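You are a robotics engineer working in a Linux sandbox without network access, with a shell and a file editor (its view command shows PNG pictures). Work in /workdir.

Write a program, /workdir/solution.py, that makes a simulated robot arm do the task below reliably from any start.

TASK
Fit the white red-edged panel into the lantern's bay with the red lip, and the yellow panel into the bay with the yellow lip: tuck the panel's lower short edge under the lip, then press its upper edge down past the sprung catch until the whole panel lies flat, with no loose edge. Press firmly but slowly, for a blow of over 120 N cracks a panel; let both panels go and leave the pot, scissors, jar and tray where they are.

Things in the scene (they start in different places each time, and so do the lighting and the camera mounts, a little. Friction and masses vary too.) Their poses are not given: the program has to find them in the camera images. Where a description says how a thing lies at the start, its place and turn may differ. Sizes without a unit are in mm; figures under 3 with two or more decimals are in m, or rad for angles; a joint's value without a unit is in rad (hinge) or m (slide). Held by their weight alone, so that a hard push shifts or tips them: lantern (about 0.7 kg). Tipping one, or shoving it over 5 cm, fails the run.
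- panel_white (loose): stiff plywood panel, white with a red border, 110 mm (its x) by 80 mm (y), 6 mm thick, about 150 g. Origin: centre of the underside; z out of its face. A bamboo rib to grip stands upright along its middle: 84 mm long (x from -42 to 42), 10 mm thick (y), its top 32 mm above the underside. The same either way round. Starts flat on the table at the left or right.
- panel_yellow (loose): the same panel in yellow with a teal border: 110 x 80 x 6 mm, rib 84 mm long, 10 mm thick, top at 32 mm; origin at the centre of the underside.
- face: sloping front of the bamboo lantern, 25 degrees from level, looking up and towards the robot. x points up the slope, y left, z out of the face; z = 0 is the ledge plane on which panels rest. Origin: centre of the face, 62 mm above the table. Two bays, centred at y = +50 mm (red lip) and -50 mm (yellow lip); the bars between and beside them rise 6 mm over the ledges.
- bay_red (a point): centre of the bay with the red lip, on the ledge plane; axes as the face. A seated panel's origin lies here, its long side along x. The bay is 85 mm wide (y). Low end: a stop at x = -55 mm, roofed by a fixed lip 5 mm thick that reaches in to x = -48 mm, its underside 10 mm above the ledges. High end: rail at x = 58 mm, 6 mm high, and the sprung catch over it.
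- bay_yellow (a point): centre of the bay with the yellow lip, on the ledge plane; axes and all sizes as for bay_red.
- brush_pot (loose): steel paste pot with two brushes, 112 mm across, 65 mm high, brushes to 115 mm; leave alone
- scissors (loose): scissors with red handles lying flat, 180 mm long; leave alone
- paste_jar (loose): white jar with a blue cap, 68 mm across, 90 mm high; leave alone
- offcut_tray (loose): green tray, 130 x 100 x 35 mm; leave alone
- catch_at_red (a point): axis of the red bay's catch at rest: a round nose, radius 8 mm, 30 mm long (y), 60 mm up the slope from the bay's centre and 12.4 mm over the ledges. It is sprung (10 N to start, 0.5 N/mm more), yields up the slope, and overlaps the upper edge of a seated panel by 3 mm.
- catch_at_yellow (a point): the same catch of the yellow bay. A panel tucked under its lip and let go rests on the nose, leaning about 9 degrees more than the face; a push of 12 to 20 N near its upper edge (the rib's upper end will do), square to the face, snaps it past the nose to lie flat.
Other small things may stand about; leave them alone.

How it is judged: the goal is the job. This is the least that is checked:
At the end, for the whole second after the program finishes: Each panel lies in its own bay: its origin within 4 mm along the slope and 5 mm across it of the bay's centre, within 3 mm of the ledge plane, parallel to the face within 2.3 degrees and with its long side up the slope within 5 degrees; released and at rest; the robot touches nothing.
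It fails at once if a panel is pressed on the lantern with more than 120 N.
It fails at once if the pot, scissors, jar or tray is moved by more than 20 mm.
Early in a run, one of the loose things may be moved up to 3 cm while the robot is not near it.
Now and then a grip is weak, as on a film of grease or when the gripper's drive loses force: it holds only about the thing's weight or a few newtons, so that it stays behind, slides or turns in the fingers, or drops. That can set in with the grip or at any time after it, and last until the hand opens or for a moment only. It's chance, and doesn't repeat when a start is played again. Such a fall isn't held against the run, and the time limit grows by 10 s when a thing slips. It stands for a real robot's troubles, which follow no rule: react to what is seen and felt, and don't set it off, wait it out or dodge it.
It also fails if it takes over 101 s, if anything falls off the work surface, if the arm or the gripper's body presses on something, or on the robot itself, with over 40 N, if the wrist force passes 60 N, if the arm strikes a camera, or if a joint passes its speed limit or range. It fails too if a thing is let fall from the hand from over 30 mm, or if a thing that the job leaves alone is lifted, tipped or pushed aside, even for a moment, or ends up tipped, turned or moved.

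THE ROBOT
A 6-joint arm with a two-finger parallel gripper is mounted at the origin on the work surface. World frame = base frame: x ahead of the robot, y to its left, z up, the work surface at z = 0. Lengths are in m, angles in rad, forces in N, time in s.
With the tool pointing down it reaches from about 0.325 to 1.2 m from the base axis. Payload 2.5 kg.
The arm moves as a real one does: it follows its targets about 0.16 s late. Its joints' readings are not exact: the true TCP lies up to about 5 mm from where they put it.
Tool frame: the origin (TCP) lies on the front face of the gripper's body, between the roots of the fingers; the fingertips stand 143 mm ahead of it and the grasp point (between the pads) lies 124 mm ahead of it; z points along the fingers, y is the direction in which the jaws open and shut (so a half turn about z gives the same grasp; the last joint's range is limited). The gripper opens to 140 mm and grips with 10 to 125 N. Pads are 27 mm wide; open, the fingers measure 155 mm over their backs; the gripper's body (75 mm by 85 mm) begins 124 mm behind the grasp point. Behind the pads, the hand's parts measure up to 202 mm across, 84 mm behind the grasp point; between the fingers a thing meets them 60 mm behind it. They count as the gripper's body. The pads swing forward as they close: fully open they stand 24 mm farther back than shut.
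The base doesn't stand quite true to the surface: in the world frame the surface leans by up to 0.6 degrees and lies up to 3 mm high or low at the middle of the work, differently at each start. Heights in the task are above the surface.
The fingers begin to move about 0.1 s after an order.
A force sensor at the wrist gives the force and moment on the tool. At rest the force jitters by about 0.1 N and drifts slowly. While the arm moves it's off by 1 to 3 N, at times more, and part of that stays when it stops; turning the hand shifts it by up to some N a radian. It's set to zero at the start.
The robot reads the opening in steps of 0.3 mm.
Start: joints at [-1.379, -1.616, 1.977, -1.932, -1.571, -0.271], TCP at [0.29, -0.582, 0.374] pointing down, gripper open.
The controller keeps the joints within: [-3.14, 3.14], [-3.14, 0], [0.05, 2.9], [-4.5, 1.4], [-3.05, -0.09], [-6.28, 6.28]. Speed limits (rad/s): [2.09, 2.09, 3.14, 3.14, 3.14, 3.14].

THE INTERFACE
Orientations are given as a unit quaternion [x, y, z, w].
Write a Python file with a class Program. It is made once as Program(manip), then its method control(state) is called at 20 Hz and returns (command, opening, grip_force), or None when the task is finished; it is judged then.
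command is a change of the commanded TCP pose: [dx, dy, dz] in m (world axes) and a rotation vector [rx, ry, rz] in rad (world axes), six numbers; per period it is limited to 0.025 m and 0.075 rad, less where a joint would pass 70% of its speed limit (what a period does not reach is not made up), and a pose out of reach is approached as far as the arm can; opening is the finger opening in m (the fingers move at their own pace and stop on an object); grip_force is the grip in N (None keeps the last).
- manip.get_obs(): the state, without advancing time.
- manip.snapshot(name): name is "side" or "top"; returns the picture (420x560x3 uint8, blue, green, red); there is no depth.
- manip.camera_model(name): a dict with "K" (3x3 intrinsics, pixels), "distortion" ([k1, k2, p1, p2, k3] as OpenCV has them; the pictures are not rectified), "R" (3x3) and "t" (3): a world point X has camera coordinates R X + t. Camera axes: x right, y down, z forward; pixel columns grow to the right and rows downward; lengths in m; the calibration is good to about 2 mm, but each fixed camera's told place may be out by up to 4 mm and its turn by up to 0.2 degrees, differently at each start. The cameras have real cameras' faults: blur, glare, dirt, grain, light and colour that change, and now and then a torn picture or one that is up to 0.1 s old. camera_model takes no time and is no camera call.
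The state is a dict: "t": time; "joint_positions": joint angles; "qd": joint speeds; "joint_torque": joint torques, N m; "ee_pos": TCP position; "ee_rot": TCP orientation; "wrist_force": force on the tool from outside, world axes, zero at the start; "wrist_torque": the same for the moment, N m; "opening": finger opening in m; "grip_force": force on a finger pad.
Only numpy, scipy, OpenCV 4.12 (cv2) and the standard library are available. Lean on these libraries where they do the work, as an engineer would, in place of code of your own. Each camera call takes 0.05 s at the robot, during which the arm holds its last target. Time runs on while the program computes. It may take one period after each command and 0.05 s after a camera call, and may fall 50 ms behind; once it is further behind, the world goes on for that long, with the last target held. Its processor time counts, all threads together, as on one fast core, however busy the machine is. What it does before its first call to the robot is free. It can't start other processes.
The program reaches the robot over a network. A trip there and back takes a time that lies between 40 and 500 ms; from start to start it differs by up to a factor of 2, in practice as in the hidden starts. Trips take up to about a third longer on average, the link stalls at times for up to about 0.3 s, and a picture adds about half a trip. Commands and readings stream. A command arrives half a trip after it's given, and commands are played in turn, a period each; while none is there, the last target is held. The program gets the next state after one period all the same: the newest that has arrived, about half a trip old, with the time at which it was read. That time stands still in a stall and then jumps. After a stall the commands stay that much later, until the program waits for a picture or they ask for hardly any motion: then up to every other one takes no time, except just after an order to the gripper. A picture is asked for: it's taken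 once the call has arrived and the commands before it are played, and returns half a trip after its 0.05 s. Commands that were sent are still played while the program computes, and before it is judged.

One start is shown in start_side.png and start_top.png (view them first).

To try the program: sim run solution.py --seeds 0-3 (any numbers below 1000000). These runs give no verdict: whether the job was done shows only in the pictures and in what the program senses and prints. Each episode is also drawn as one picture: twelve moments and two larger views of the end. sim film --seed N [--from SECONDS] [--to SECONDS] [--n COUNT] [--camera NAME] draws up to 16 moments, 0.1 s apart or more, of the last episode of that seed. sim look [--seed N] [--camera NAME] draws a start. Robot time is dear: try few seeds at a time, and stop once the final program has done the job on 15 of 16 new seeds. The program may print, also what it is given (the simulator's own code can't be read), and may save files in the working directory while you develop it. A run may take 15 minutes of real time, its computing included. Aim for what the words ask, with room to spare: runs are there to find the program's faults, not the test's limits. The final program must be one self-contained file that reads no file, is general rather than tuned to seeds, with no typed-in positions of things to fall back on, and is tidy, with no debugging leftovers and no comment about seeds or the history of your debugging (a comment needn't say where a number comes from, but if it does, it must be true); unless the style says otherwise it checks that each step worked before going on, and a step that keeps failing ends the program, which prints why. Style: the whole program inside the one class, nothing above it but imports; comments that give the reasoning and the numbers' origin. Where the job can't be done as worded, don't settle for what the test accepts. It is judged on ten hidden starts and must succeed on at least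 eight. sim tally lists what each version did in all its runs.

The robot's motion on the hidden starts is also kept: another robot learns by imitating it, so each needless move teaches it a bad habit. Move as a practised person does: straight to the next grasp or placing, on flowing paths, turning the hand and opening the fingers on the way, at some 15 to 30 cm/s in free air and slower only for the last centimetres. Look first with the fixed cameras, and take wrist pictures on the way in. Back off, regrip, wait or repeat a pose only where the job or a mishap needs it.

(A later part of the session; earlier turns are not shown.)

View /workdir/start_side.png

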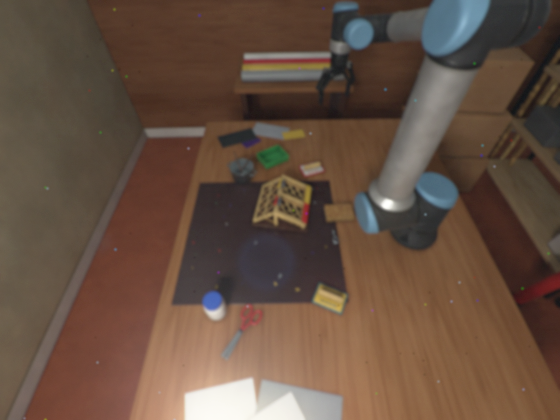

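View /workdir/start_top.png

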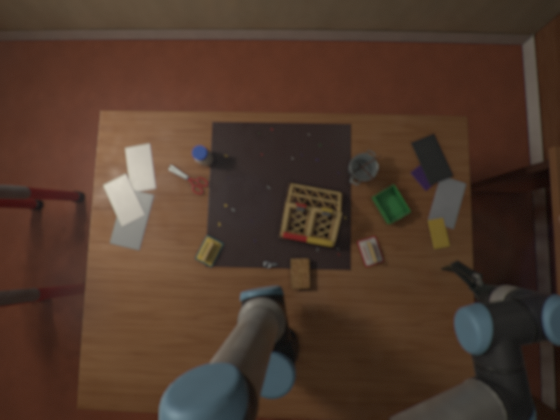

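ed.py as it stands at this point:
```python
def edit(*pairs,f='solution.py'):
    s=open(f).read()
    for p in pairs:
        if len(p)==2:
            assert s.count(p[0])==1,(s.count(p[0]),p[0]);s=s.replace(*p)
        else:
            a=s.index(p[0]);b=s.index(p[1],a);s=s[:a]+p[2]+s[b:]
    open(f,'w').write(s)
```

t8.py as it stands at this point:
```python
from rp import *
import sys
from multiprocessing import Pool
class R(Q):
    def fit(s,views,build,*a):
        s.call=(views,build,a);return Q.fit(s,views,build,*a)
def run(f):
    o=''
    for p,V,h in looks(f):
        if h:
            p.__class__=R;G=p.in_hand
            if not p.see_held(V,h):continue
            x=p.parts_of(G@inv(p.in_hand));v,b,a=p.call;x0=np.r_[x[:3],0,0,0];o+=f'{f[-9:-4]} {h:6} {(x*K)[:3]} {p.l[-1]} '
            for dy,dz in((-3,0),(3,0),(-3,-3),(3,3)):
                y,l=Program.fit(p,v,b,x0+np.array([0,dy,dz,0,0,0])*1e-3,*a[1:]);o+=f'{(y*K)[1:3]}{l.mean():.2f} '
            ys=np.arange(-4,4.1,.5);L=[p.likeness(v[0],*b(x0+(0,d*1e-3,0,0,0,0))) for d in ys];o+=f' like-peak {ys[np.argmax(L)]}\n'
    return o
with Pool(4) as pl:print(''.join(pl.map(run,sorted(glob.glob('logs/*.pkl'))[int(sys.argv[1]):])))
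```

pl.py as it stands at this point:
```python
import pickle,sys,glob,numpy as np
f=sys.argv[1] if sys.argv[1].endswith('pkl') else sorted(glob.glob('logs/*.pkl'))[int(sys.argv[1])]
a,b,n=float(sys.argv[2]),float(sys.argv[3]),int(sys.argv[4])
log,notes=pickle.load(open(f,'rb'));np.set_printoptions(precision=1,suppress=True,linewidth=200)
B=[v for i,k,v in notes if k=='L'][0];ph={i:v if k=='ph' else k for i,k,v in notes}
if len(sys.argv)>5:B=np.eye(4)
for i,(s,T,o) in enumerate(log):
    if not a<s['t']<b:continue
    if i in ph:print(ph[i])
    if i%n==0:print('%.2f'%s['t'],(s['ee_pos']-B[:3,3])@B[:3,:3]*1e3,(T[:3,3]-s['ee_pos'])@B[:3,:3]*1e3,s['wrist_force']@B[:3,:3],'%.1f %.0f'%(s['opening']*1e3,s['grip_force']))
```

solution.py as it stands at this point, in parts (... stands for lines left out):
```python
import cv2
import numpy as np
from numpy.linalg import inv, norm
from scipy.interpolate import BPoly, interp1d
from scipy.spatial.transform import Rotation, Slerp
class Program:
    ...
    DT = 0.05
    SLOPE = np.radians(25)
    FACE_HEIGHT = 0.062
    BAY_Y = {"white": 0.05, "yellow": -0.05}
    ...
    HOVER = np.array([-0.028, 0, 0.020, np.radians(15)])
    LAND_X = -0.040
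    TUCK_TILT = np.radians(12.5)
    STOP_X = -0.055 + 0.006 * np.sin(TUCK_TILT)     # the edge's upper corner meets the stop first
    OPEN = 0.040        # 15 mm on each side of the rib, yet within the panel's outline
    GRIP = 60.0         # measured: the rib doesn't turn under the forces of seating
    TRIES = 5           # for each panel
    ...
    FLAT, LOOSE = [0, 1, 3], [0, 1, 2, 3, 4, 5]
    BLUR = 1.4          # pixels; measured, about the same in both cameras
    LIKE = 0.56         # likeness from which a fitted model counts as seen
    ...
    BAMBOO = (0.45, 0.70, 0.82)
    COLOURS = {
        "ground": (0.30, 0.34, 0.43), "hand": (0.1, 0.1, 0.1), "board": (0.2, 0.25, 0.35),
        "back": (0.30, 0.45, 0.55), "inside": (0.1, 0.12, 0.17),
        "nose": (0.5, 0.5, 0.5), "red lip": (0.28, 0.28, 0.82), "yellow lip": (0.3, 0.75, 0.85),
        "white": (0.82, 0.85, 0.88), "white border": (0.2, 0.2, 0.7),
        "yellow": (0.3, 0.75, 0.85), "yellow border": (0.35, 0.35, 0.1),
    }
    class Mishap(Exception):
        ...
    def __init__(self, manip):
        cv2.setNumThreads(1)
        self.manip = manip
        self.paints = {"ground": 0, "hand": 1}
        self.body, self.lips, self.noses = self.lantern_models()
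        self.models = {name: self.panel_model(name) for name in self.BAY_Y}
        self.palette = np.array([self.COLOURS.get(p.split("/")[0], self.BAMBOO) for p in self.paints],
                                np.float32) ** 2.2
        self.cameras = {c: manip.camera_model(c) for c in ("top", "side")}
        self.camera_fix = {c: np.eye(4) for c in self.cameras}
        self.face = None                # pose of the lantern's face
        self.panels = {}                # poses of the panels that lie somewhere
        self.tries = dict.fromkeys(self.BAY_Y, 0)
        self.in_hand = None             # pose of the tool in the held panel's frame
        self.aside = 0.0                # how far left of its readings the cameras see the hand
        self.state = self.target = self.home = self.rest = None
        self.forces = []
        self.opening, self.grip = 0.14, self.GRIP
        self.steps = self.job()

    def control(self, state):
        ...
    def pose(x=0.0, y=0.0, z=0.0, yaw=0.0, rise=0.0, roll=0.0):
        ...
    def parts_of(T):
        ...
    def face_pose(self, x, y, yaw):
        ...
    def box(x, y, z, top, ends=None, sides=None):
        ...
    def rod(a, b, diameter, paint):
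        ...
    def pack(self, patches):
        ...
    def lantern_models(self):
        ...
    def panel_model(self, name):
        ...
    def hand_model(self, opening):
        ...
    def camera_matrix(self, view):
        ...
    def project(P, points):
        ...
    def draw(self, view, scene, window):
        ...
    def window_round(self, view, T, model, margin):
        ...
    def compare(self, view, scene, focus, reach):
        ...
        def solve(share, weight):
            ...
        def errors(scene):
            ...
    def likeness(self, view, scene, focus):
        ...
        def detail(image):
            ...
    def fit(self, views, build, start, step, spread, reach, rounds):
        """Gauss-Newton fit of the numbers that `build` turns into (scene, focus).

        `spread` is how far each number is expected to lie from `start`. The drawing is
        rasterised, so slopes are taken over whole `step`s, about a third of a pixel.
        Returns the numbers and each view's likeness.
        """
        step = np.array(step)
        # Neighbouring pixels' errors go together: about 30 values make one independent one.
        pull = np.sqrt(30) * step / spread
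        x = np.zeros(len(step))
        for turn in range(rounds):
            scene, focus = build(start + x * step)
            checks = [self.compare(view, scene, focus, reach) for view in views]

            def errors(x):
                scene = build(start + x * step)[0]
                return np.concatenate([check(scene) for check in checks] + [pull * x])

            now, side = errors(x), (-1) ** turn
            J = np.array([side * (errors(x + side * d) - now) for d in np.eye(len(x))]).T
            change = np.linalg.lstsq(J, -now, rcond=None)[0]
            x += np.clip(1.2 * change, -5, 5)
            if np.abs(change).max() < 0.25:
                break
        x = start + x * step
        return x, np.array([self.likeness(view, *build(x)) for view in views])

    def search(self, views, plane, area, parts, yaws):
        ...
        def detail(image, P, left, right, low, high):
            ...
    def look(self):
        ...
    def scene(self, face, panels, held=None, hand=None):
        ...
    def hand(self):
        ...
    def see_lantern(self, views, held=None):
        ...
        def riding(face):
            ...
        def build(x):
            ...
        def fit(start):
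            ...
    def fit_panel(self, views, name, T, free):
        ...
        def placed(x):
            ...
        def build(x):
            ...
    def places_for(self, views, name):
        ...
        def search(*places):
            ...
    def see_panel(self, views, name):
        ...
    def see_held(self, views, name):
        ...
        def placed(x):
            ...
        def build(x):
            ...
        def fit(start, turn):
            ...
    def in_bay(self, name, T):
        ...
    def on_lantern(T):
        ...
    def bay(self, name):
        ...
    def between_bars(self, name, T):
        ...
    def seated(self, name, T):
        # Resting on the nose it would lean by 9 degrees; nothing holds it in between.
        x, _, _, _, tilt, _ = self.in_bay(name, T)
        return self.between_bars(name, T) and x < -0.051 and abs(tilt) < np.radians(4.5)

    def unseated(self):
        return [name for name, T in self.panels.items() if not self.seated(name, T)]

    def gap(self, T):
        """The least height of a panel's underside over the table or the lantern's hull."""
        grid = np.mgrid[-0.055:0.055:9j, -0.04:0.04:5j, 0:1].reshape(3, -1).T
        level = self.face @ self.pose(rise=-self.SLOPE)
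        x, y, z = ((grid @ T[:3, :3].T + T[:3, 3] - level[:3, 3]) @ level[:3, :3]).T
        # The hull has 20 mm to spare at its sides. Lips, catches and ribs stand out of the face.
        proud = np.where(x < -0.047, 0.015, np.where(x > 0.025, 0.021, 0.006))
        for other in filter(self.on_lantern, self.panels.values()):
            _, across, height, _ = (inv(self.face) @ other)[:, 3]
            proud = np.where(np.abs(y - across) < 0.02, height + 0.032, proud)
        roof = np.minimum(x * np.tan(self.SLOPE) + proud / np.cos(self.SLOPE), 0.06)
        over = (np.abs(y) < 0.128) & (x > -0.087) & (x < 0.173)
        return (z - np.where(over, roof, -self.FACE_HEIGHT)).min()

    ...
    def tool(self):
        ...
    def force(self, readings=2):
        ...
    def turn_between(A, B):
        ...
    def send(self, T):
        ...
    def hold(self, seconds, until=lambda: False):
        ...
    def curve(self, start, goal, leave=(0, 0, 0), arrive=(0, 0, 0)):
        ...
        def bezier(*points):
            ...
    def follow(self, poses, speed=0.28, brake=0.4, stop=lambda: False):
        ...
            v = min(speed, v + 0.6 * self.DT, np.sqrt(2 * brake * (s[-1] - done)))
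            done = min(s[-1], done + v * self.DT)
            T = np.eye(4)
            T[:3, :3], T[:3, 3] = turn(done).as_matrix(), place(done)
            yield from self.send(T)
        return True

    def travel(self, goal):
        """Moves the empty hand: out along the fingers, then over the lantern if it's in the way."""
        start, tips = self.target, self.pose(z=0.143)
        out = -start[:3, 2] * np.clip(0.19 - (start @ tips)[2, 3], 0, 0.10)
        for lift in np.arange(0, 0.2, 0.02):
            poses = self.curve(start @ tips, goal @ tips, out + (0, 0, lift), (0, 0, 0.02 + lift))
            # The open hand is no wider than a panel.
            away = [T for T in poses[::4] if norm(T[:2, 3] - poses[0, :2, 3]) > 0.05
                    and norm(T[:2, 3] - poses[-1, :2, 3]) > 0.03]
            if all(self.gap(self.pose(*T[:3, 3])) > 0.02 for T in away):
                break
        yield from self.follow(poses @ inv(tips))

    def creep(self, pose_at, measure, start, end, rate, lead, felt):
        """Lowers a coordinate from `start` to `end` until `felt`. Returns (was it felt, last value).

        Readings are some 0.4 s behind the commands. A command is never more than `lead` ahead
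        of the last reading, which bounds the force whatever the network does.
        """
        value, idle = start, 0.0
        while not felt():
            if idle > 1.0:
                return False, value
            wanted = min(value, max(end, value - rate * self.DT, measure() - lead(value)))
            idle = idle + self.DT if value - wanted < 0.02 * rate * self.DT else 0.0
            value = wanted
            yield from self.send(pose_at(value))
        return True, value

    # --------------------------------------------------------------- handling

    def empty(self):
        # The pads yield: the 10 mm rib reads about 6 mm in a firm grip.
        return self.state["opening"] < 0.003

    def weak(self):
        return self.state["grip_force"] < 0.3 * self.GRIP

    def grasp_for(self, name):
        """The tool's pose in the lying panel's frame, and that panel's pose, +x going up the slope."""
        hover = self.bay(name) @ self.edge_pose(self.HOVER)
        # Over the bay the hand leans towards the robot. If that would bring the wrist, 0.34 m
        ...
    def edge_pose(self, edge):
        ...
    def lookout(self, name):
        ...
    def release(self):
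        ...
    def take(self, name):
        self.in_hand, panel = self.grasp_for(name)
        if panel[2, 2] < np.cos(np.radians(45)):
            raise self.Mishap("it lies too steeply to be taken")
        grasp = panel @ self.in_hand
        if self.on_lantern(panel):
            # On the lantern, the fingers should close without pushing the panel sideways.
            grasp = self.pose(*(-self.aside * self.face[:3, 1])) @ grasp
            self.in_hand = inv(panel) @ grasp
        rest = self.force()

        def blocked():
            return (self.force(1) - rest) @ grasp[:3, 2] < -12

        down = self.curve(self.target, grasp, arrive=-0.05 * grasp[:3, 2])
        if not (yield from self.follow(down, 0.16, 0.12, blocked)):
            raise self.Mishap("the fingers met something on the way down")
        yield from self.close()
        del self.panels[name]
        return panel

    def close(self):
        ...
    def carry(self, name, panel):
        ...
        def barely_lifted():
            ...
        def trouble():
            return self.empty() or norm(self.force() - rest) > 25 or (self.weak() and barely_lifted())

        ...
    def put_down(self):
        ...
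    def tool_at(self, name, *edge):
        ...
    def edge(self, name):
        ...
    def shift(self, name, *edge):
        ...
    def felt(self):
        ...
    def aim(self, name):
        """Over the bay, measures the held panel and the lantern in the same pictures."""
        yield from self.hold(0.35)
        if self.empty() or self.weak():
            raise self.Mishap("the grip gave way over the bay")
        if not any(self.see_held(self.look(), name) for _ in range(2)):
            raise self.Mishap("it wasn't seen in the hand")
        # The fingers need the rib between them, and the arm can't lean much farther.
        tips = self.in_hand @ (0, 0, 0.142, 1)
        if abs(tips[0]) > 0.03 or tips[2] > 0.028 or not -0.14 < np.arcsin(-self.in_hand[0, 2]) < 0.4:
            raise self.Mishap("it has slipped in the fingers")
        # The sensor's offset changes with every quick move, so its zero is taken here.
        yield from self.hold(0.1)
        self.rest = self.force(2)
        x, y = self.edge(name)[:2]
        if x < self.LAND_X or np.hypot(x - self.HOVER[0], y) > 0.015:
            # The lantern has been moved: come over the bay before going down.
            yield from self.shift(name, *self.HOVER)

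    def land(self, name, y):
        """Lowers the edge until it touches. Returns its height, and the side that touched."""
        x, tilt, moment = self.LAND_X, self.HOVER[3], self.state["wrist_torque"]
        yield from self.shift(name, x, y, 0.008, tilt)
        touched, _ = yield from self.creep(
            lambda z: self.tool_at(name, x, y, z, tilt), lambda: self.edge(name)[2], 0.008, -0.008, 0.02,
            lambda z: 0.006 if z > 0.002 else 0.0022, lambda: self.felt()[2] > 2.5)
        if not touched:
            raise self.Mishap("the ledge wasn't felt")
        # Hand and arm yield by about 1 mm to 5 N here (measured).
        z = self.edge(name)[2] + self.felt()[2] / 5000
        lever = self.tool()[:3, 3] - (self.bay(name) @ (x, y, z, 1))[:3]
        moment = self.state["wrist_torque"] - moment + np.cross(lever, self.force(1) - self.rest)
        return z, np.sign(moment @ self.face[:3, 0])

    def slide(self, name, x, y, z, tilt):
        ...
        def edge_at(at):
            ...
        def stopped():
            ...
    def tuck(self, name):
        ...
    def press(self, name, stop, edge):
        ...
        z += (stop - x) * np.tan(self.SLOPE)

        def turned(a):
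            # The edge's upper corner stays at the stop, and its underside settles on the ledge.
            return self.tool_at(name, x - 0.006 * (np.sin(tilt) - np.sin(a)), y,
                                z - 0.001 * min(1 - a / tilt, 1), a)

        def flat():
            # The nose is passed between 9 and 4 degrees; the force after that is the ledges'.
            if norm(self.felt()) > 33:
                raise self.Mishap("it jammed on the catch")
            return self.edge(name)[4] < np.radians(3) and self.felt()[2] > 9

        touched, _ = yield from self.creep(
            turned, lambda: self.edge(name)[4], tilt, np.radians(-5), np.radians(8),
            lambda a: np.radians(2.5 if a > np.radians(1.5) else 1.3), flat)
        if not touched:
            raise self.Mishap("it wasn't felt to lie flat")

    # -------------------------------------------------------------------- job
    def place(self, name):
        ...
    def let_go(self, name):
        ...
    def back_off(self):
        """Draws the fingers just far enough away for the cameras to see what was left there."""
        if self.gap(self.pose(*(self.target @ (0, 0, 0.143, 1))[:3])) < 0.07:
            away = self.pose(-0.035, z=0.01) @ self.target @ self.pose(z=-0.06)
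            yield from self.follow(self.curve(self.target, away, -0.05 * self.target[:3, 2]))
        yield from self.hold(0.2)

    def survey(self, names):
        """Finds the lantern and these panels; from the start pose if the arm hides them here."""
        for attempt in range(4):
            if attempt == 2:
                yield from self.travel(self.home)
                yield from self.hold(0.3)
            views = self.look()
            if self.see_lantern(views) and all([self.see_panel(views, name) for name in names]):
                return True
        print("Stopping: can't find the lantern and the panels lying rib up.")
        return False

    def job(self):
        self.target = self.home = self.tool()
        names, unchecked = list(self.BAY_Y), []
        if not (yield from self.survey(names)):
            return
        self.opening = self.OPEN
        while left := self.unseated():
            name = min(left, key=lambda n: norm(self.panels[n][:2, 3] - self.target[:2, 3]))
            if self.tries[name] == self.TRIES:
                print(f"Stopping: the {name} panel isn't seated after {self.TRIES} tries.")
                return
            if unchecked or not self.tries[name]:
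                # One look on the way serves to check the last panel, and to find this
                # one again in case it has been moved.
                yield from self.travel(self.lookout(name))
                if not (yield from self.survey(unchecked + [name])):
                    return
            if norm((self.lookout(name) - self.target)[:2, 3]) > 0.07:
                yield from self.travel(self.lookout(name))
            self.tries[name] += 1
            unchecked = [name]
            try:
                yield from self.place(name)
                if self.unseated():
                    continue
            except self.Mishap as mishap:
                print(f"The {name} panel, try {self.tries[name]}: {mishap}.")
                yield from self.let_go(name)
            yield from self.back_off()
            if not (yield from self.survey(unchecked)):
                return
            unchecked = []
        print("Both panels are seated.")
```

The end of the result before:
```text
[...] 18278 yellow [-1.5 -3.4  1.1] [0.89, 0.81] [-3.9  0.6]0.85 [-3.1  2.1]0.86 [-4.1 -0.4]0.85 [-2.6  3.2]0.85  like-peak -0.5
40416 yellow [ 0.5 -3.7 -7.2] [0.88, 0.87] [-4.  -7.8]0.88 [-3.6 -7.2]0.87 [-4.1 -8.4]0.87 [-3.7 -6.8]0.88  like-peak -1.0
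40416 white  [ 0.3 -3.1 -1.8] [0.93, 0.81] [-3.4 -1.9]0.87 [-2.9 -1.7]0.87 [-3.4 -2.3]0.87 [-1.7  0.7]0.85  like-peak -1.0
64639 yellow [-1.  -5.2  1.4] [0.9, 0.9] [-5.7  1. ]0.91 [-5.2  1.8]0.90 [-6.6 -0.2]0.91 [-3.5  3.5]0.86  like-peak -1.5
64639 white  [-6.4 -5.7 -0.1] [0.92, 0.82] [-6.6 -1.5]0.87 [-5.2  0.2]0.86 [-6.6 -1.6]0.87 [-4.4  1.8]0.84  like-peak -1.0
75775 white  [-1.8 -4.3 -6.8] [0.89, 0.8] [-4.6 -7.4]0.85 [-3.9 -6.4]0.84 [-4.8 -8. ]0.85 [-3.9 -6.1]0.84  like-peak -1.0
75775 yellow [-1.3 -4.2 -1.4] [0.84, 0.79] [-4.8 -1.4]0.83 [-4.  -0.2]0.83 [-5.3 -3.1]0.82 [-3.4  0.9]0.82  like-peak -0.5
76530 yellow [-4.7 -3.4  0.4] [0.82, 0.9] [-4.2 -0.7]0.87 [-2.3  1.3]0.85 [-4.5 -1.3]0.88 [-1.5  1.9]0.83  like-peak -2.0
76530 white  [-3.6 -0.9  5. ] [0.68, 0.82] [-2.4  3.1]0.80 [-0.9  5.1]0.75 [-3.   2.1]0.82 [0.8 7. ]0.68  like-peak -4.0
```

```bash
cd /workdir; cat > e9.py <<'E'
from ed import edit
edit(("        x = np.zeros(len(step))\n","        x, probes = np.zeros(len(step)), np.eye(len(step))\n"),
("            now, side = errors(x)","        x = start + x * step",'''            now = errors(x)
            J = np.array([errors(x + probe) - now for probe in probes.T]).T @ inv(probes)
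            change = np.linalg.lstsq(J, -now, rcond=None)[0]
            # The outlier weights hold a step back, so a longer one is tried too.
            change *= min((1, 2), key=lambda k: norm(errors(x + k * change)))
            x += np.clip(change, -5, 5)
            if turn and np.abs(change).max() < 0.25:
                break
            # Probing the weak directions on their own, and farther, keeps the raster's noise
            # from damping them. Alternate sides keep the slopes from being one-sided.
            strength, directions = np.linalg.eigh(J.T @ J)
            directions *= np.sign(directions.T @ np.ones(len(x)) + 1e-9) * (-1) ** (turn + 1)
            probes = directions * np.clip(0.5 * np.sqrt(strength.max() / strength), 0.8, 2)
'''))
E
python3 e9.py;export OMP_NUM_THREADS=1 OPENBLAS_NUM_THREADS=1; python3 t8.py 0
```

```text
03475 white  [ 0.5 -3.3  1.4] [0.94, 0.87] [-3.6  1. ]0.91 [-3.6  1.1]0.91 [-3.5  0.9]0.91 [-2.7  2.2]0.90  like-peak 0.0
03475 yellow [-1.2 -2.9  1.8] [0.89, 0.86] [-3.3  1.3]0.88 [-2.7  2.3]0.88 [-3.7  0.8]0.88 [-2.8  2.6]0.88  like-peak -1.0
58967 white  [ 1.6 -4.5 -5. ] [0.93, 0.94] [-4.8 -5.1]0.93 [-4.5 -5.1]0.93 [-4.8 -5.3]0.93 [-4.5 -4.9]0.93  like-peak 0.0
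58967 yellow [-3.6 -3.5 -1.7] [0.91, 0.95] [-2.9 -1.5]0.92 [-2.8 -1.4]0.92 [-3.4 -1.7]0.93 [-2.6 -1. ]0.92  like-peak -0.5
03482 yellow [-1.9 -3.4 -8.8] [0.88, 0.67] [-3.3 -8.4]0.78 [-3.1 -8.4]0.77 [-3.6 -9.7]0.76 [-3.1 -7.6]0.79  like-peak -0.5
03482 yellow [-2.6 -3.3 -1.9] [0.84, 0.89] [-3.2 -2.3]0.86 [-3.6 -2.6]0.86 [-3.6 -2.7]0.86 [-3.2 -2.2]0.86  like-peak -0.5
03482 white  [-0.9 -2.7 -1.9] [0.93, 0.7] [-3.2 -1.7]0.82 [-2.1 -0.5]0.81 [-3.2 -2.3]0.82 [-1.5  1.6]0.79  like-peak -1.0
18278 white  [ 1.4 -3.7  0.7] [0.94, 0.78] [-3.8  0.9]0.86 [-3.3  1.4]0.86 [-3.7  0.4]0.86 [-3.5  1.2]0.86  like-peak 0.0
18278 yellow [-1.4 -3.5  1.2] [0.89, 0.8] [-3.9  1.1]0.85 [-3.7  1.3]0.86 [-3.9  0.6]0.85 [-3.2  1.9]0.85  like-peak -0.5
40416 yellow [ 0.3 -3.6 -7.6] [0.88, 0.87] [-3.9 -7.6]0.87 [-4. -8.]0.87 [-4.4 -8.9]0.87 [-2.8 -5.7]0.87  like-peak -1.0
40416 white  [ 0.6 -3.  -1.1] [0.93, 0.82] [-3.4 -1.6]0.87 [-3.1 -1.5]0.87 [-3.7 -1.7]0.87 [-2.9 -0.8]0.87  like-peak -1.0
64639 yellow [-1.8 -5.9  0.5] [0.91, 0.9] [-6.1  0.4]0.91 [-5.2  1.4]0.90 [-6.5 -0.1]0.91 [-5.3  1.3]0.90  like-peak -0.5
64639 white  [-7.2 -6.  -0.9] [0.93, 0.82] [-6.7 -1.5]0.87 [-5.5 -0.2]0.86 [-6.4 -1.4]0.87 [-6.1 -0.7]0.87  like-peak -0.5
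75775 white  [-1.8 -4.1 -6.4] [0.89, 0.81] [-4.5 -6.5]0.85 [-3.9 -5.7]0.84 [-4.6 -6.8]0.85 [-3.7 -5.1]0.84  like-peak -0.5
75775 yellow [-0.4 -3.9 -0.6] [0.85, 0.8] [-4.5 -0.2]0.84 [-3.1 -0.1]0.82 [-5. -2.]0.83 [-4.1 -0.8]0.83  like-peak -1.0
76530 yellow [-6.  -4.1 -1.3] [0.82, 0.91] [-4.7 -1.9]0.88 [-4.3 -1.6]0.87 [-4.7 -2.2]0.88 [-4.1 -1.2]0.87  like-peak -1.5
76530 white  [-6.5 -4.   0.9] [0.84, 0.81] [-4.2  0.4]0.82 [-3.  2.]0.81 [-4.   0.8]0.83 [-3.2  1.9]0.81  like-peak -0.5
```

```bash
cd /workdir; cat > inj.py <<'E'

_D=Program
class Program(_D):
    fake=False;dropping=0;cur=None;phase=None;n=0
    def fault(s): return FAULTS[s.order.index(s.cur)] if s.cur and s.tries[s.cur]==1 else ('none',)
    order=None
    def place(s,n):
        s.order=s.order or [n]+[m for m in s.BAY_Y if m!=n];s.cur=n;s.used=False
        try: yield from _D.place(s,n)
        finally: s.phase=None
    def ph(s,p): s.phase=p;s.n=0
    def carry(s,*a): s.ph('carry');yield from _D.carry(s,*a)
    def aim(s,*a): s.ph('aim');yield from _D.aim(s,*a)
    def land(s,*a):
        s.ph('land');r=yield from _D.land(s,*a);s.say('land',a,r);return r
    def slide(s,*a): s.ph('slide');return (yield from _D.slide(s,*a))
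    def press(s,*a): s.ph('press');yield from _D.press(s,*a)
    def see_held(s,v,n):
        r=_D.see_held(s,v,n);f=s.fault()
        if f[0]=='side':s.in_hand=s.pose(y=f[1])@s.in_hand
        return r
    def take(s,n):
        f=s.fault()
        if f[0]=='turn':
            T=s.grasp_for(n)[1];P=s.pose(z=.024);s.panels[n]=s.pose(z=.003)@T@P@s.pose(rise=f[1])@inv(P);s.ol=True
        s.on_lantern=lambda T:T[2,3]>=.02
        return (yield from _D.take(s,n))
    def control(s,st):
        f=s.fault();s.n+=1
        if f[0] in('weak','drop') and s.phase==f[1] and not s.used:
            if f[0]=='weak' and s.n>=f[2]: s.fake=s.used=True;s.say('INJECT',f)
            if f[0]=='drop' and norm((s.target@inv(s.in_hand))[:2,3]-s.bay(s.cur)[:2,3])<f[2]: s.dropping=6;s.used=True;s.say('INJECT',f)
        if s.fake:
            if st['opening']>.015:s.fake=False
            st={**st,'grip_force':4.}
        r=_D.control(s,st)
        if r and s.dropping: s.dropping-=1;r=(r[0],max(r[1],.014),r[2])
        return r
E
cat > runi.sh <<'E'
(cat solution.py dev_tail.py; echo "FAULTS=$2"; cat inj.py) > dev_$1.py; sim run dev_$1.py --seeds $1 > /tmp/r$1.txt
E
sh runi.sh 9 "[('weak','carry',3),('side',.005)]"; sh runi.sh 10 "[('drop','carry',.2),('weak','press',8)]";  cat /tmp/r9.txt /tmp/r10.txt | grep -v 'lantern True'
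```

```text
seed 9: ran (38.63 s, 3.54 s of it while the program computed)
  peaks (forces smoothed over 0.04 s; joint_speed as a share of its limit): {'wrist_N': 16.32, 'joint_speed': 0.48}
  printed:
    0.6    white [369.4 223.7   0.   68.9  -0.    0. ] [[0.88, 0.93]]
    0.6    yellow [ 497.1 -386.     0.    52.    -0.     0. ] [[0.63, 0.75]]
    4.1    yellow [ 497.7 -385.6    0.    51.8   -0.     0. ] [[0.36, 0.8], [0.8]]
    6.4 INJECT ('weak', 'carry', 3)
    10.4 held yellow True [-2.5  3.6  0.3 -0.  -0.  -0. ] [[0.66, 0.95], [0.74, 0.95]]
    12.7     creep True cmd -1.4 meas 0.4
    12.7 land ('yellow', 0.0) (np.float64(0.0009872932225058002), np.float64(1.0))
    14.3     creep True cmd -55.5 meas -53.8
    17.5     creep True cmd -1.9 meas -0.7
    20.5    yellow [-55.    0.2  -0.   -0.5  -0.    0. ] [[0.86, 0.88], [0.81, 0.57], [0.82, 0.63]]
    20.5    white [355.8 241.7   0.   68.8  -0.    0. ] [[0.11, -0.02], [0.76, 0.94]]
    26.2 held white True [ 2.9  1.9 -2.1 -0.   0.  -0. ] [[0.85, 0.92], [0.85, 0.92]]
    27.7     creep True cmd 2.0 meas 5.2
    27.7 land ('white', 0.0) (np.float64(0.00605522381151498), np.float64(1.0))
    29.8     creep True cmd -2.2 meas -0.1
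    29.8 land ('white', np.float64(-0.0025)) (np.float64(0.0005381356874598299), np.float64(-1.0))
    31.1     creep True cmd -53.6 meas -52.0
    34.4     creep True cmd -2.3 meas -1.2
    36.5    white [-55.    1.8   0.   -0.7  -0.    0. ] [[0.73, 0.92], [0.63, 0.5], [0.63, 0.36]]
    Both panels are seated.
    /workdir/logs/1799217764207541610.pkl
seed 9 drawn, picture: /workdir/pics/film_25_9.png
1 run
seed 10: ran (59.68 s, 5.53 s of it while the program computed)
  peaks (forces smoothed over 0.04 s; joint_speed as a share of its limit): {'wrist_N': 14.92, 'joint_speed': 0.45}
  printed:
    0.6    white [ 330.3 -357.2    0.    99.    -0.     0. ] [[0.89, 0.89]]
    0.6    yellow [393.5 314.7   0.  115.7  -0.    0. ] [[0.69, 0.88]]
    3.9    white [ 330.4 -357.     0.    99.1   -0.     0. ] [[0.88, 0.89]]
    7.5 INJECT ('drop', 'carry', 0.2)
    The white panel, try 1: it slipped out of the fingers.
    8.3 let go 0.000303 0.0
    10.7    white [ 439.3 -141.6    0.   113.5   -0.     0. ] [[0.9, 0.93]]
    17.9 held white True [ 0.4 -1.6  1.   0.   0.1  0.1] [[0.89, 0.94], [0.89, 0.94]]
    20.9     creep True cmd -4.2 meas -2.2
    20.9 land ('white', 0.0) (np.float64(-0.0013636873988975527), np.float64(1.0))
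    22.0     creep True cmd -53.4 meas -49.9
    24.4     creep True cmd 0.1 meas 1.4
    27.5    white [-54.    0.1   0.    0.    9.   -0. ] [[0.61, 0.74], [0.8, 0.94], [0.8, 0.94]]
    27.5    yellow [379.7 324.7   0.  115.9  -0.    0. ] [[0.74, 0.86]]
    33.6 held yellow True [-3.4  0.7  5.4  0.1  0.   0. ] [[0.83, 0.92], [0.83, 0.92]]
    35.8     creep True cmd -0.9 meas 0.9
    35.8 land ('yellow', 0.0) (np.float64(0.0019078356296757667), np.float64(1.0))
    37.1     creep True cmd -53.8 meas -52.1
    37.4 INJECT ('weak', 'press', 8)
    The yellow panel, try 1: the grip gave way in the bay.
    37.5 let go 0.0069689999999999995 4.0
    39.9    yellow [-54.   -2.1   0.    0.4   9.   -0.1] [[0.83, 0.54], [0.91, 0.91], [0.9, 0.91]]
    43.5     creep True cmd -55.6 meas -53.8
    46.4     creep True cmd -2.3 meas -1.1
    48.8    yellow [-55.   -1.9   0.   -0.4  -0.    0. ] [[0.85, 0.85], [0.76, 0.73], [0.79, 0.68]]
    48.8    white [-53.6  -0.6  -1.9   1.1  11.   -0.2] [[0.59, 0.7], [0.79, 0.9], [0.79, 0.92]]
    52.8     creep True cmd -55.3 meas -53.3
    55.5     creep True cmd -0.6 meas 0.6
    57.7    white [-55.   -2.3   0.   -0.1  -0.   -0. ] [[0.83, 0.92], [0.77, 0.66], [0.79, 0.62]]
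    Both panels are seated.
    /workdir/logs/1799217875266841930.pkl
seed 10 drawn, picture: /workdir/pics/film_26_10.png
1 run
```

```bash
cd /workdir; python3 pl.py -1 19.5 25 2; python3 pl.py -1 7 17 5 w
```

```text
19.54 [-28.3  49.2 178.9] [ 0.   0.1 -6. ] [ 1.3 -2.2 -2.4] 7.9 41
19.64 [-28.3  49.2 177.9] [ 0.1  0.1 -4.9] [ 1.2 -2.2 -2.7] 7.9 41
19.73 [-28.3  49.2 176.3] [ 0.1  0.  -3.4] [ 1.6 -1.6 -3.1] 7.9 41
19.83 [-28.4  49.2 174.5] [ 0.1  0.  -2.2] [ 1.5 -2.1 -2.5] 7.9 41
19.93 [-28.4  49.3 173.4] [ 0.2  0.  -2.2] [ 1.4 -2.  -3. ] 7.9 41
20.03 [-28.4  49.3 173. ] [ 0.2  0.  -2.2] [ 1.4 -2.3 -2.8] 7.9 41
20.14 [-28.4  49.3 172.9] [ 0.2  0.  -2.2] [ 1.3 -1.8 -3. ] 7.9 41
20.24 [-28.3  49.3 172.4] [ 0.1  0.  -2.2] [ 1.4 -2.3 -2.4] 7.9 41
20.31 [-28.3  49.3 171.8] [ 0.1  0.  -2.2] [ 1.1 -1.6 -2.9] 7.9 41
20.45 [-28.3  49.3 171. ] [ 0.1  0.  -2.2] [ 1.6 -2.2 -2.5] 7.9 40
20.54 [-28.3  49.3 170.7] [ 0.1  0.  -2.2] [ 1.3 -2.  -2.4] 7.9 40
20.62 [-28.3  49.3 170.4] [ 0.1  0.  -2.2] [ 1.5 -2.3 -2.4] 7.9 40
20.75 [-28.3  49.3 169.7] [ 0.1  0.  -2.2] [ 1.3 -2.1 -3. ] 7.9 40
20.83 [-28.3  49.3 169.1] [ 0.1  0.  -2.2] [ 0.7 -2.8  0.4] 7.9 40
creep
20.94 [-28.1  49.3 168.8] [-0.6 -0.   1.5] [ 1.4 -2.6  3.1] 7.9 40
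21.04 [-28.1  49.3 168.5] [-1.2 -0.1  1.7] [ 1.5 -2.6  3.1] 7.9 40
21.14 [-28.   49.3 168. ] [-1.7 -0.1  2.1] [ 1.2 -2.3  3.2] 7.9 41
21.25 [-28.2  49.3 168.1] [-2.  -0.1  1.9] [ 1.1 -2.5 -3.1] 7.9 40
21.35 [-28.7  49.3 169.4] [-1.9 -0.1  0.4] [ 1.3 -2.1 -2.6] 7.9 40
21.43 [-29.1  49.3 169.9] [-1.9 -0.1 -0.2] [ 1.4 -2.  -3.2] 7.9 40
21.53 [-29.6  49.3 170. ] [-1.9 -0.1 -0.4] [ 1.3 -1.8 -3.4] 7.9 40
21.64 [-30.1  49.3 169.9] [-2.1 -0.1 -0.4] [ 1.1 -2.2 -2.5] 7.9 40
21.74 [-30.6  49.2 169.8] [-3.  -0.1 -0.3] [ 1.4 -2.1 -3.5] 7.9 40
21.84 [-31.   49.2 169.7] [-3.3 -0.1 -0.2] [ 1.4 -2.2 -3.2] 7.9 40
21.94 [-31.4  49.2 169.6] [-2.8 -0.1 -0.1] [ 2.6 -1.9 -2.9] 7.9 40
creep
22.04 [-31.8  49.2 169.6] [-0.2 -0.   1.1] [ 3.1 -2.1 -2.4] 7.9 40
22.14 [-32.8  49.1 169.6] [3.  0.1 0.6] [ 5.1 -2.4 -1.3] 7.9 40
22.24 [-33.4  49.1 169.7] [5.9 0.2 0. ] [ 5.  -2.3 -0.5] 7.9 40
22.34 [-33.6  49.1 169.9] [ 6.5  0.2 -0.3] [ 3.8 -2.4 -1.9] 7.9 40
22.43 [-32.9  49.2 170.3] [ 6.9  0.2 -0.9] [ 2.4 -2.  -2.8] 7.9 39
22.54 [-30.8  49.2 170.2] [ 7.   0.2 -1.4] [ 2.3 -2.3 -3.4] 7.9 39
22.63 [-28.9  49.3 169.9] [ 7.   0.2 -1.6] [ 1.7 -2.4 -3. ] 7.9 39
22.71 [-27.9  49.3 169.8] [ 7.   0.2 -1.7] [ 0.7 -2.4 -0.1] 7.9 40
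22.83 [-26.5  49.4 169.5] [ 6.9  0.2 -1.8] [ 0.7 -2.1  2.2] 7.9 40
22.94 [-24.6  49.5 169.1] [ 6.9  0.2 -1.9] [ 0.5 -1.9  2.5] 7.9 41
23.02 [-23.1  49.5 168.8] [ 6.7  0.2 -2. ] [ 1.1 -1.8  2.2] 7.9 41
23.15 [-21.2  49.6 168.3] [ 6.7  0.2 -2.1] [ 0.7 -1.9  2.9] 7.9 42
23.23 [-20.2  49.6 168. ] [ 6.7  0.2 -2.2] [ 0.9 -2.   3.1] 7.9 42
23.35 [-18.3  49.7 167.4] [ 6.7  0.2 -2.2] [ 0.9 -2.4  2.9] 7.9 43
23.45 [-16.7  49.7 167. ] [ 6.7  0.2 -2.3] [ 0.8 -2.1  3.2] 7.9 43
23.54 [-15.2  49.8 166.6] [ 6.6  0.2 -2.4] [ 1.1 -2.1  3.1] 7.9 43
23.64 [-13.9  49.8 166.1] [ 6.6  0.2 -2.4] [ 1.2 -2.3  3.4] 7.9 44
23.74 [-12.3  49.9 165.6] [ 6.6  0.2 -2.5] [ 0.9 -2.   2.7] 8.2 41
23.84 [-10.7  49.9 165. ] [ 6.6  0.2 -2.6] [ 0.7 -2.1  2.5] 8.2 41
23.95 [ -9.1  50.  164.5] [ 5.9  0.2 -2.4] [ 0.6 -2.2  2.7] 8.2 41
24.04 [ -7.8  50.  164. ] [ 4.6  0.2 -1.9] [ 0.6 -2.5  2.9] 8.2 41
24.15 [ -6.1  50.1 163.4] [ 3.3  0.1 -1.4] [ 0.8 -2.2  3. ] 8.2 41
24.25 [ -4.5  50.2 162.8] [ 3.2  0.1 -1.5] [ 1.4 -2.   5.3] 8.2 41
24.32 [ -3.5  50.2 162.6] [ 2.9  0.1 -1.6] [ 2.  -2.   5.4] 8.5 41
24.44 [ -2.9  50.2 162.5] [0. 0. 0.] [ 1.7 -1.9  7.1] 8.5 41
release
24.54 [ -2.4  50.2 162.3] [-0.4 -0.   0.2] [ 1.9 -1.9  8.6] 8.5 41
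24.65 [ -1.2  50.3 162. ] [-1.7 -0.1  0.5] [ 2.8 -2.   9.8] 8.5 41
24.73 [ -0.3  50.3 161.7] [-2.6 -0.1  0.8] [ 3.1 -1.9  9.5] 8.5 41
24.85 [ -1.4  50.2 162. ] [-1.5 -0.   2. ] [ 1.3 -2.3 -1.1] 20.3 0
24.92 [ -2.4  50.2 162.2] [-0.8 -0.1  9.3] [ 1.2 -2.1 -1.2] 37.0 0
7.23 [ 357.6 -312.5  217.3] [ 63.6 127.8  26.7] [ 0.5 -1.8 -1.6] 6.7 60
7.48 [ 387.8 -252.5  234.1] [ 65.8 129.8  13.4] [ 0.2  0.1 -2. ] 6.7 60
7.74 [ 420.1 -188.7  243.2] [ 67.9 126.9   3.6] [ 0.4 -2.3 -0.5] 6.7 60
7.99 [ 452.5 -127.   247. ] [ 68.4 117.2  -5. ] [ 0.9 -3.3 -0.3] 12.1 0
8.24 [486.8 -66.2 246.7] [ 55.2  84.2 -12.1] [ 0.1 -1.   0.5] 13.9 0
release
8.48 [518.1 -15.6 242.5] [ 26.3  35.6 -10.1] [ 2.1 -2.5 -0.2] 0.0 0
8.73 [539.7  14.5 235.3] [ 4.7  5.5 -2.9] [ 2.4 -1.6 -1.3] 0.0 0
8.97 [544.1  19.8 232.5] [-5.4  1.5  6.8] [ 1.8 -2.7 -0.6] 40.0 0
9.24 [544.4  20.  232.4] [-37.1   5.8  35.8] [ 2.  -2.8 -0.4] 40.0 0
9.47 [539.7  20.9 237.9] [-62.1   7.   47.7] [ 2.4 -3.1 -1.9] 40.0 0
9.74 [509.5  25.3 266.3] [-37.8   2.9  22.1] [ 2.1 -2.9  0. ] 40.0 0
look
11.58 [471.7  28.2 288.4] [-3.7 -3.6  3.9] [ 2.1 -2.4 -0.7] 40.0 0
11.82 [471.5  28.1 288.7] [-10.2 -30.2   8.3] [ 2.4 -2.  -1.2] 40.0 0
12.08 [466.1  17.5 293.5] [-11.1 -66.4   4.9] [ 2.1 -1.  -0.9] 40.0 0
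12.33 [459.8 -16.7 297.3] [-10.  -86.   -3.1] [ 1.7 -1.9 -0.6] 40.0 0
12.58 [454.2 -65.1 297.2] [ -9.3 -85.8 -12.2] [ 0.3 -1.5 -0.4] 40.0 0
12.82 [ 449.4 -113.9  292.2] [ -7.6 -62.6 -19.7] [ 1.2 -0.9 -0.1] 40.0 0
12.96 [ 446.5 -140.8  287.2] [ -4.8 -32.5 -26.3] [ 1.1 -1.2  0.7] 40.0 0
13.33 [ 442.  -175.7  272.5] [ -0.3  15.8 -43.9] [ 0.1 -0.4 -0.2] 40.0 0
13.58 [ 441.9 -173.4  261.3] [ -0.2  22.2 -61. ] [ 0.2 -1.1  0.7] 40.0 0
13.82 [ 441.9 -162.1  233.7] [ -0.2  14.4 -55. ] [-0.3 -0.6 -0.1] 40.0 0
14.08 [ 441.8 -152.2  202.9] [ -0.1   5.1 -38.2] [-0.5 -0.4 -0.5] 40.0 0
14.31 [ 441.7 -148.3  182.7] [ -0.    1.2 -23.7] [-0.2  1.1  0.5] 40.0 0
close
14.58 [ 441.7 -147.1  166.1] [ 0.   0.1 -7.1] [ 0.3 -0.2 -0.3] 40.0 0
14.82 [ 441.7 -147.   159.8] [ 0.1 -0.  -0.8] [ 0.   0.7 -0.7] 39.1 0
closed
15.08 [ 442.  -147.3  159.4] [-0.3  0.2  1.1] [-2.1  1.5  9.9] 6.7 62
15.33 [ 442.  -147.3  159.4] [ 1.5  3.7 30.6] [-1.6  1.4  9.7] 6.7 62
15.58 [ 441.6 -146.9  163.6] [22.1 43.9 66.9] [ 0.3 -0.2 -2.1] 7.6 46
15.83 [ 446.1 -139.1  195.9] [41.6 83.3 49.7] [ 1.2 -1.5 -1.6] 7.9 41
16.04 [ 463.1 -106.   227.2] [48.5 90.5 20.5] [ 1.1 -1.1 -0.3] 7.9 41
16.33 [490.9 -51.9 245.2] [41.2 62.6 -3.1] [ 1.4 -1.4 -1.3] 7.9 41
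16.57 [513.8 -14.2 246.6] [ 31.7  35.1 -15.4] [ 1.7 -1.4 -2.1] 7.9 41
16.82 [533.2  10.9 240.9] [ 13.2   9.8 -11.6] [ 1.2 -1.2 -1.5] 7.9 41
```

```bash
cd /workdir; cat > e10.py <<'E'
from ed import edit
edit(("    def gap(self, T):","        level = self.face",'''    def gap(self, T, size=(0.055, 0.04)):
        """The least height of a panel's underside over the table or the lantern's hull."""
        grid = np.mgrid[-1:1:9j, -1:1:5j, 0:1].reshape(3, -1).T * (*size, 0)
'''),
("    def travel(self","    def creep(",'''    def headroom(self, tool):
        """The same for the tips of the half-open fingers."""
        return self.gap(self.pose(*(tool @ self.TIPS)[:3, 3]), (0.03, 0.03))

    def route(self, goal, arrive=0.02):
        """The empty hand's path: out and in along the fingers, and over the lantern if need be."""
        start = self.target
        out = -start[:3, 2] * (0.09 if self.headroom(start) < 0.03 else 0.0)
        for lift in np.arange(0, 0.2, 0.02):
            tips = self.curve(start @ self.TIPS, goal @ self.TIPS,
                              out + (0, 0, lift), -arrive * goal[:3, 2] + (0, 0, lift))
            poses = tips @ inv(self.TIPS)
            between = np.minimum(norm(tips[:, :2, 3] - tips[0, :2, 3], axis=1),
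                                 norm(tips[:, :2, 3] - tips[-1, :2, 3], axis=1)) > 0.045
            if all(self.headroom(T) > 0.02 for T in poses[between][::3]):
                break
        return poses

'''),
("        self.paints = {","        self.TIPS = self.pose(z=0.142)  # fingertips in the tool's frame, a little open\n        self.paints = {"),
("    def weak(self):\n        return self.state[\"grip_force\"] < 0.3 * self.GRIP","    def weak(self, share=0.3):\n        return self.state[\"grip_force\"] < share * self.GRIP"),
("(self.weak() and barely_lifted())","(self.weak(0.8) and barely_lifted())"),
("        down = self.curve(self.target, grasp, arrive=-0.05 * grasp[:3, 2])\n        if not (yield from self.follow(down, 0.16, 0.12, blocked)):","        if not (yield from self.follow(self.route(grasp, 0.05), brake=0.12, stop=blocked)):"),
("return (self.force(1) - rest) @ grasp[:3, 2] < -12","return (self.force(1) - rest) @ grasp[:3, 2] < -14"),
("self.in_hand @ (0, 0, 0.142, 1)","(self.in_hand @ self.TIPS)[:, 3]"),
("if self.gap(self.pose(*(self.target @ (0, 0, 0.143, 1))[:3])) < 0.07:","if self.headroom(self.target) < 0.06:"),
("yield from self.travel(self.home)","yield from self.follow(self.route(self.home))"),
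("                yield from self.travel(self.lookout(name))\n                if not","                yield from self.follow(self.route(self.lookout(name)))\n                if not"),
('''            if norm((self.lookout(name) - self.target)[:2, 3]) > 0.07:
                yield from self.travel(self.lookout(name))
''',''),
("        def flat():","        touched, _ = yield from self.creep(\n            turned",'''        pushes = []

        def flat():
            # The nose is passed between 9 and 4 degrees; the force after that is the ledges'.
            force = self.felt()
            if self.weak(0.8):
                raise self.Mishap("the grip is too weak to press")
            if norm(force) > 33:
                raise self.Mishap("it jammed on the catch")
            pushes.append(force[2])
            return self.edge(name)[4] < np.radians(3) and force[2] > 9

'''),
('''        if not touched:
            raise self.Mishap("it wasn't felt to lie flat")
''','''        # A panel that turns in the fingers resists steadily. The catch resists and then gives.
        if not touched or np.max(np.maximum.accumulate(pushes) - pushes) < 4:
            raise self.Mishap("it wasn't felt to snap flat")
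'''))
E
python3 e10.py;  sh runi.sh 11 "[('drop','carry',.07),('turn',.3)]" & sh runi.sh 12 "[('turn',-.3),('weak','land',8)]"; wait; cat /tmp/r11.txt /tmp/r12.txt | grep -v 'lantern True'
```

```text
seed 11: ran (90.66 s, 21.66 s of it while the program computed)
  peaks (forces smoothed over 0.04 s; joint_speed as a share of its limit): {'wrist_N': 19.98, 'joint_speed': 0.55}
  printed:
    0.6    white [375.8 241.1   0.   30.7  -0.    0. ] [[0.8, 0.86]]
    0.6    yellow [ 384.  -196.2    0.    85.    -0.     0. ] [[0.87, 0.91]]
    4.4    yellow [ 383.8 -195.8    0.    84.8   -0.     0. ] [[0.7, 0.92]]
    7.9 INJECT ('drop', 'carry', 0.07)
    The yellow panel, try 1: the grip gave way over the bay.
    8.9 let go 0.0 0.0
    11.1    yellow [448.5 -44.1  -5.4 141.7  -4.4  -2. ] [[0.85, 0.77], [0.83, 0.8]]
    17.1 held yellow True [-0.1 -4.   4.  -0.1 -3.7 -0. ] [[0.66, 0.95]]
    19.7     creep True cmd -3.0 meas -1.0
    19.7 land ('yellow', 0.0) (np.float64(-0.0002175638805104542), np.float64(1.0))
    21.5     creep True cmd -57.0 meas -55.0
    24.5     creep True cmd -1.3 meas -0.2
    27.1    yellow [-55.    1.    0.    0.4  -0.    0. ] [[0.6, 0.82], [0.56, 0.72], [0.5, 0.78]]
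    27.1    white [380.1 220.    0.   30.2  -0.    0. ] [[0.2, 0.0], [0.76, 0.87]]
    32.2 held white True [ -7.4  -4.8  -8.4  -0.  -17.    0. ] [[0.47, 0.87], [0.52, 0.87]]
    The white panel, try 1: it has slipped in the fingers.
    32.2 let go 0.005757 59.79192671138975
    34.3     creep True cmd -11.4 meas -8.0
    36.5    white [-49.5  -5.4  -1.1   7.9  10.9  -1.5] [[0.32, 0.62], [0.32, 0.81], [0.44, 0.85], [0.28, 0.43], [0.21, 0.0], [0.23, 0.14], [0.37, 0.84]]
    42.2 held white True [-2.  -1.9 -5.2  0.2 -0.1  0.1] [[0.63, 0.9], [0.63, 0.9], [0.64, 0.9]]
    45.4     creep True cmd -4.7 meas -2.5
    45.4 land ('white', 0.0) (np.float64(-0.0019746713257655845), np.float64(1.0))
    46.5     creep True cmd -53.1 meas -48.2
    48.6     creep True cmd 1.2 meas 2.7
    The white panel, try 2: it wasn't felt to snap flat.
    48.6 let go 0.006666 62.97910451889038
    51.0    white [-55.7  -0.3   1.1  -0.4   7.7  -2.8] [[0.52, 0.5], [0.59, 0.68], [0.58, 0.64], [0.58, 0.62], [0.0, 0.0], [0.62, 0.66], [0.0, 0.0]]
    56.3     creep True cmd -58.5 meas -56.7
    The white panel, try 3: the grip is too weak to press.
    56.3 let go 0.008484 26.74409329891205
    58.5    white NOT SEEN [[0.22, 0.42], [0.41, 0.71], [0.4, 0.72], [0.37, 0.69], [0.36, 0.69], [0.19, 0.2], [0.27, 0.25]]
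    61.1    white [-56.4  -2.1  -2.4  -0.   11.    0. ] [[0.44, 0.61], [0.5, 0.83], [0.51, 0.83], [0.46, 0.82], [0.44, 0.83], [0.23, 0.3]]
    66.6     creep True cmd -57.7 meas -56.1
    69.1     creep True cmd -0.3 meas 0.9
    71.2    white [-54.3  -0.9   4.7   0.9   2.   -0.9] [[0.47, 0.7], [0.4, 0.67], [0.44, 0.65], [0.55, 0.76], [0.0, 0.0], [0.0, 0.0], [0.34, 0.22], [0.08, 0.48]]
    77.8 held white False [ 0. -0.  0.  0. -0.  0.] [[0.34, 0.79], [0.35, 0.78]]
    80.8 lantern False  [[0.02], [0.36], [0.16], [0.35]]
    80.8 held white False [ 0. -0.  0.  0. -0.  0.] []
    The white panel, try 5: it wasn't seen in the hand.
    80.8 let go 0.005757 60.086639443607055
    84.2     creep True cmd -20.6 meas -19.7
    86.4    white [-52.9   3.3   7.    3.2   7.4   1.3] [[0.42, 0.72], [0.47, 0.71], [0.52, 0.71], [0.52, 0.76], [0.0, 0.0], [0.2, 0.41], [0.22, 0.2], [0.0, 0.0]]
    Stopping: the white panel isn't seated after 5 tries.
    /workdir/logs/1799218112227677955.pkl
seed 11 drawn, picture: /workdir/pics/film_28_11.png
1 run
seed 12: ran (56.7 s, 8.32 s of it while the program computed)
  peaks (forces smoothed over 0.04 s; joint_speed as a share of its limit): {'wrist_N': 30.0, 'joint_speed': 0.5}
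  printed:
    0.6    white [ 517.1 -391.6    0.   127.7   -0.     0. ] [[0.77, 0.84]]
    0.6    yellow [509.3 341.1   0.   37.7  -0.    0. ] [[0.72, 0.86]]
    3.9    white [ 508.5 -397.8    0.   128.4   -0.     0. ] [[0.05, 0.75], [0.86]]
    10.3 held white True [ 7.6 -1.9 -2.  -0.1 16.7 -0. ] [[0.8, 0.64], [0.83, 0.8]]
    14.8     creep True cmd -3.0 meas -1.1
    14.8 land ('white', 0.0) (np.float64(-6.24679994230997e-05), np.float64(-1.0))
    17.0     creep True cmd -59.5 meas -57.5
    20.0     creep True cmd -2.0 meas -0.8
    22.4    white NOT SEEN [[0.81, 0.0], [0.76, 0.0], [0.73, 0.0], [0.82, 0.0], [0.58, 0.39], [0.56], [0.39, 0.36], [0.18, 0.17]]
    22.4    yellow [509.2 342.1   0.   37.8  -0.    0. ] [[0.13, 0.87], [0.87]]
    24.6    white NOT SEEN [[0.85, 0.0], [0.8, 0.0], [0.74, 0.0], [0.86, 0.0], [0.55, 0.42], [0.44, 0.34], [0.84, 0.0]]
    24.6    yellow [508.2 342.    0.   38.1  -0.    0. ] [[0.17, 0.86], [0.87]]
    30.9    white [-55.    1.2   0.   -0.5  -0.   -0. ] [[0.91, 0.91], [0.85, 0.53], [0.84, 0.5]]
    30.9    yellow [509.1 341.4   0.   37.6  -0.    0. ] [[0.71, 0.87]]
    40.2 held yellow True [-0.4 -0.9 -0.9 -0.1  0.1 -0. ] [[0.91, 0.89], [0.91, 0.89]]
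    41.3 INJECT ('weak', 'land', 8)
    The yellow panel, try 1: the grip gave way in the bay.
    41.3 let go 0.006666 4.0
    42.5     creep True cmd -12.2 meas -6.9
    44.6    yellow [-49.7   0.2  -1.1  -0.3  11.    0.1] [[0.79, 0.37], [0.88, 0.89], [0.9, 0.92]]
    49.3     creep True cmd -58.2 meas -56.2
    52.7     creep True cmd -2.0 meas -0.8
    54.7    yellow [-55.    0.8  -0.    0.4  -0.    0. ] [[0.88, 0.84], [0.89, 0.7], [0.9, 0.71]]
    Both panels are seated.
    /workdir/logs/1799218112230634689.pkl
seed 12 drawn, picture: /workdir/pics/film_27_12.png
1 run
```

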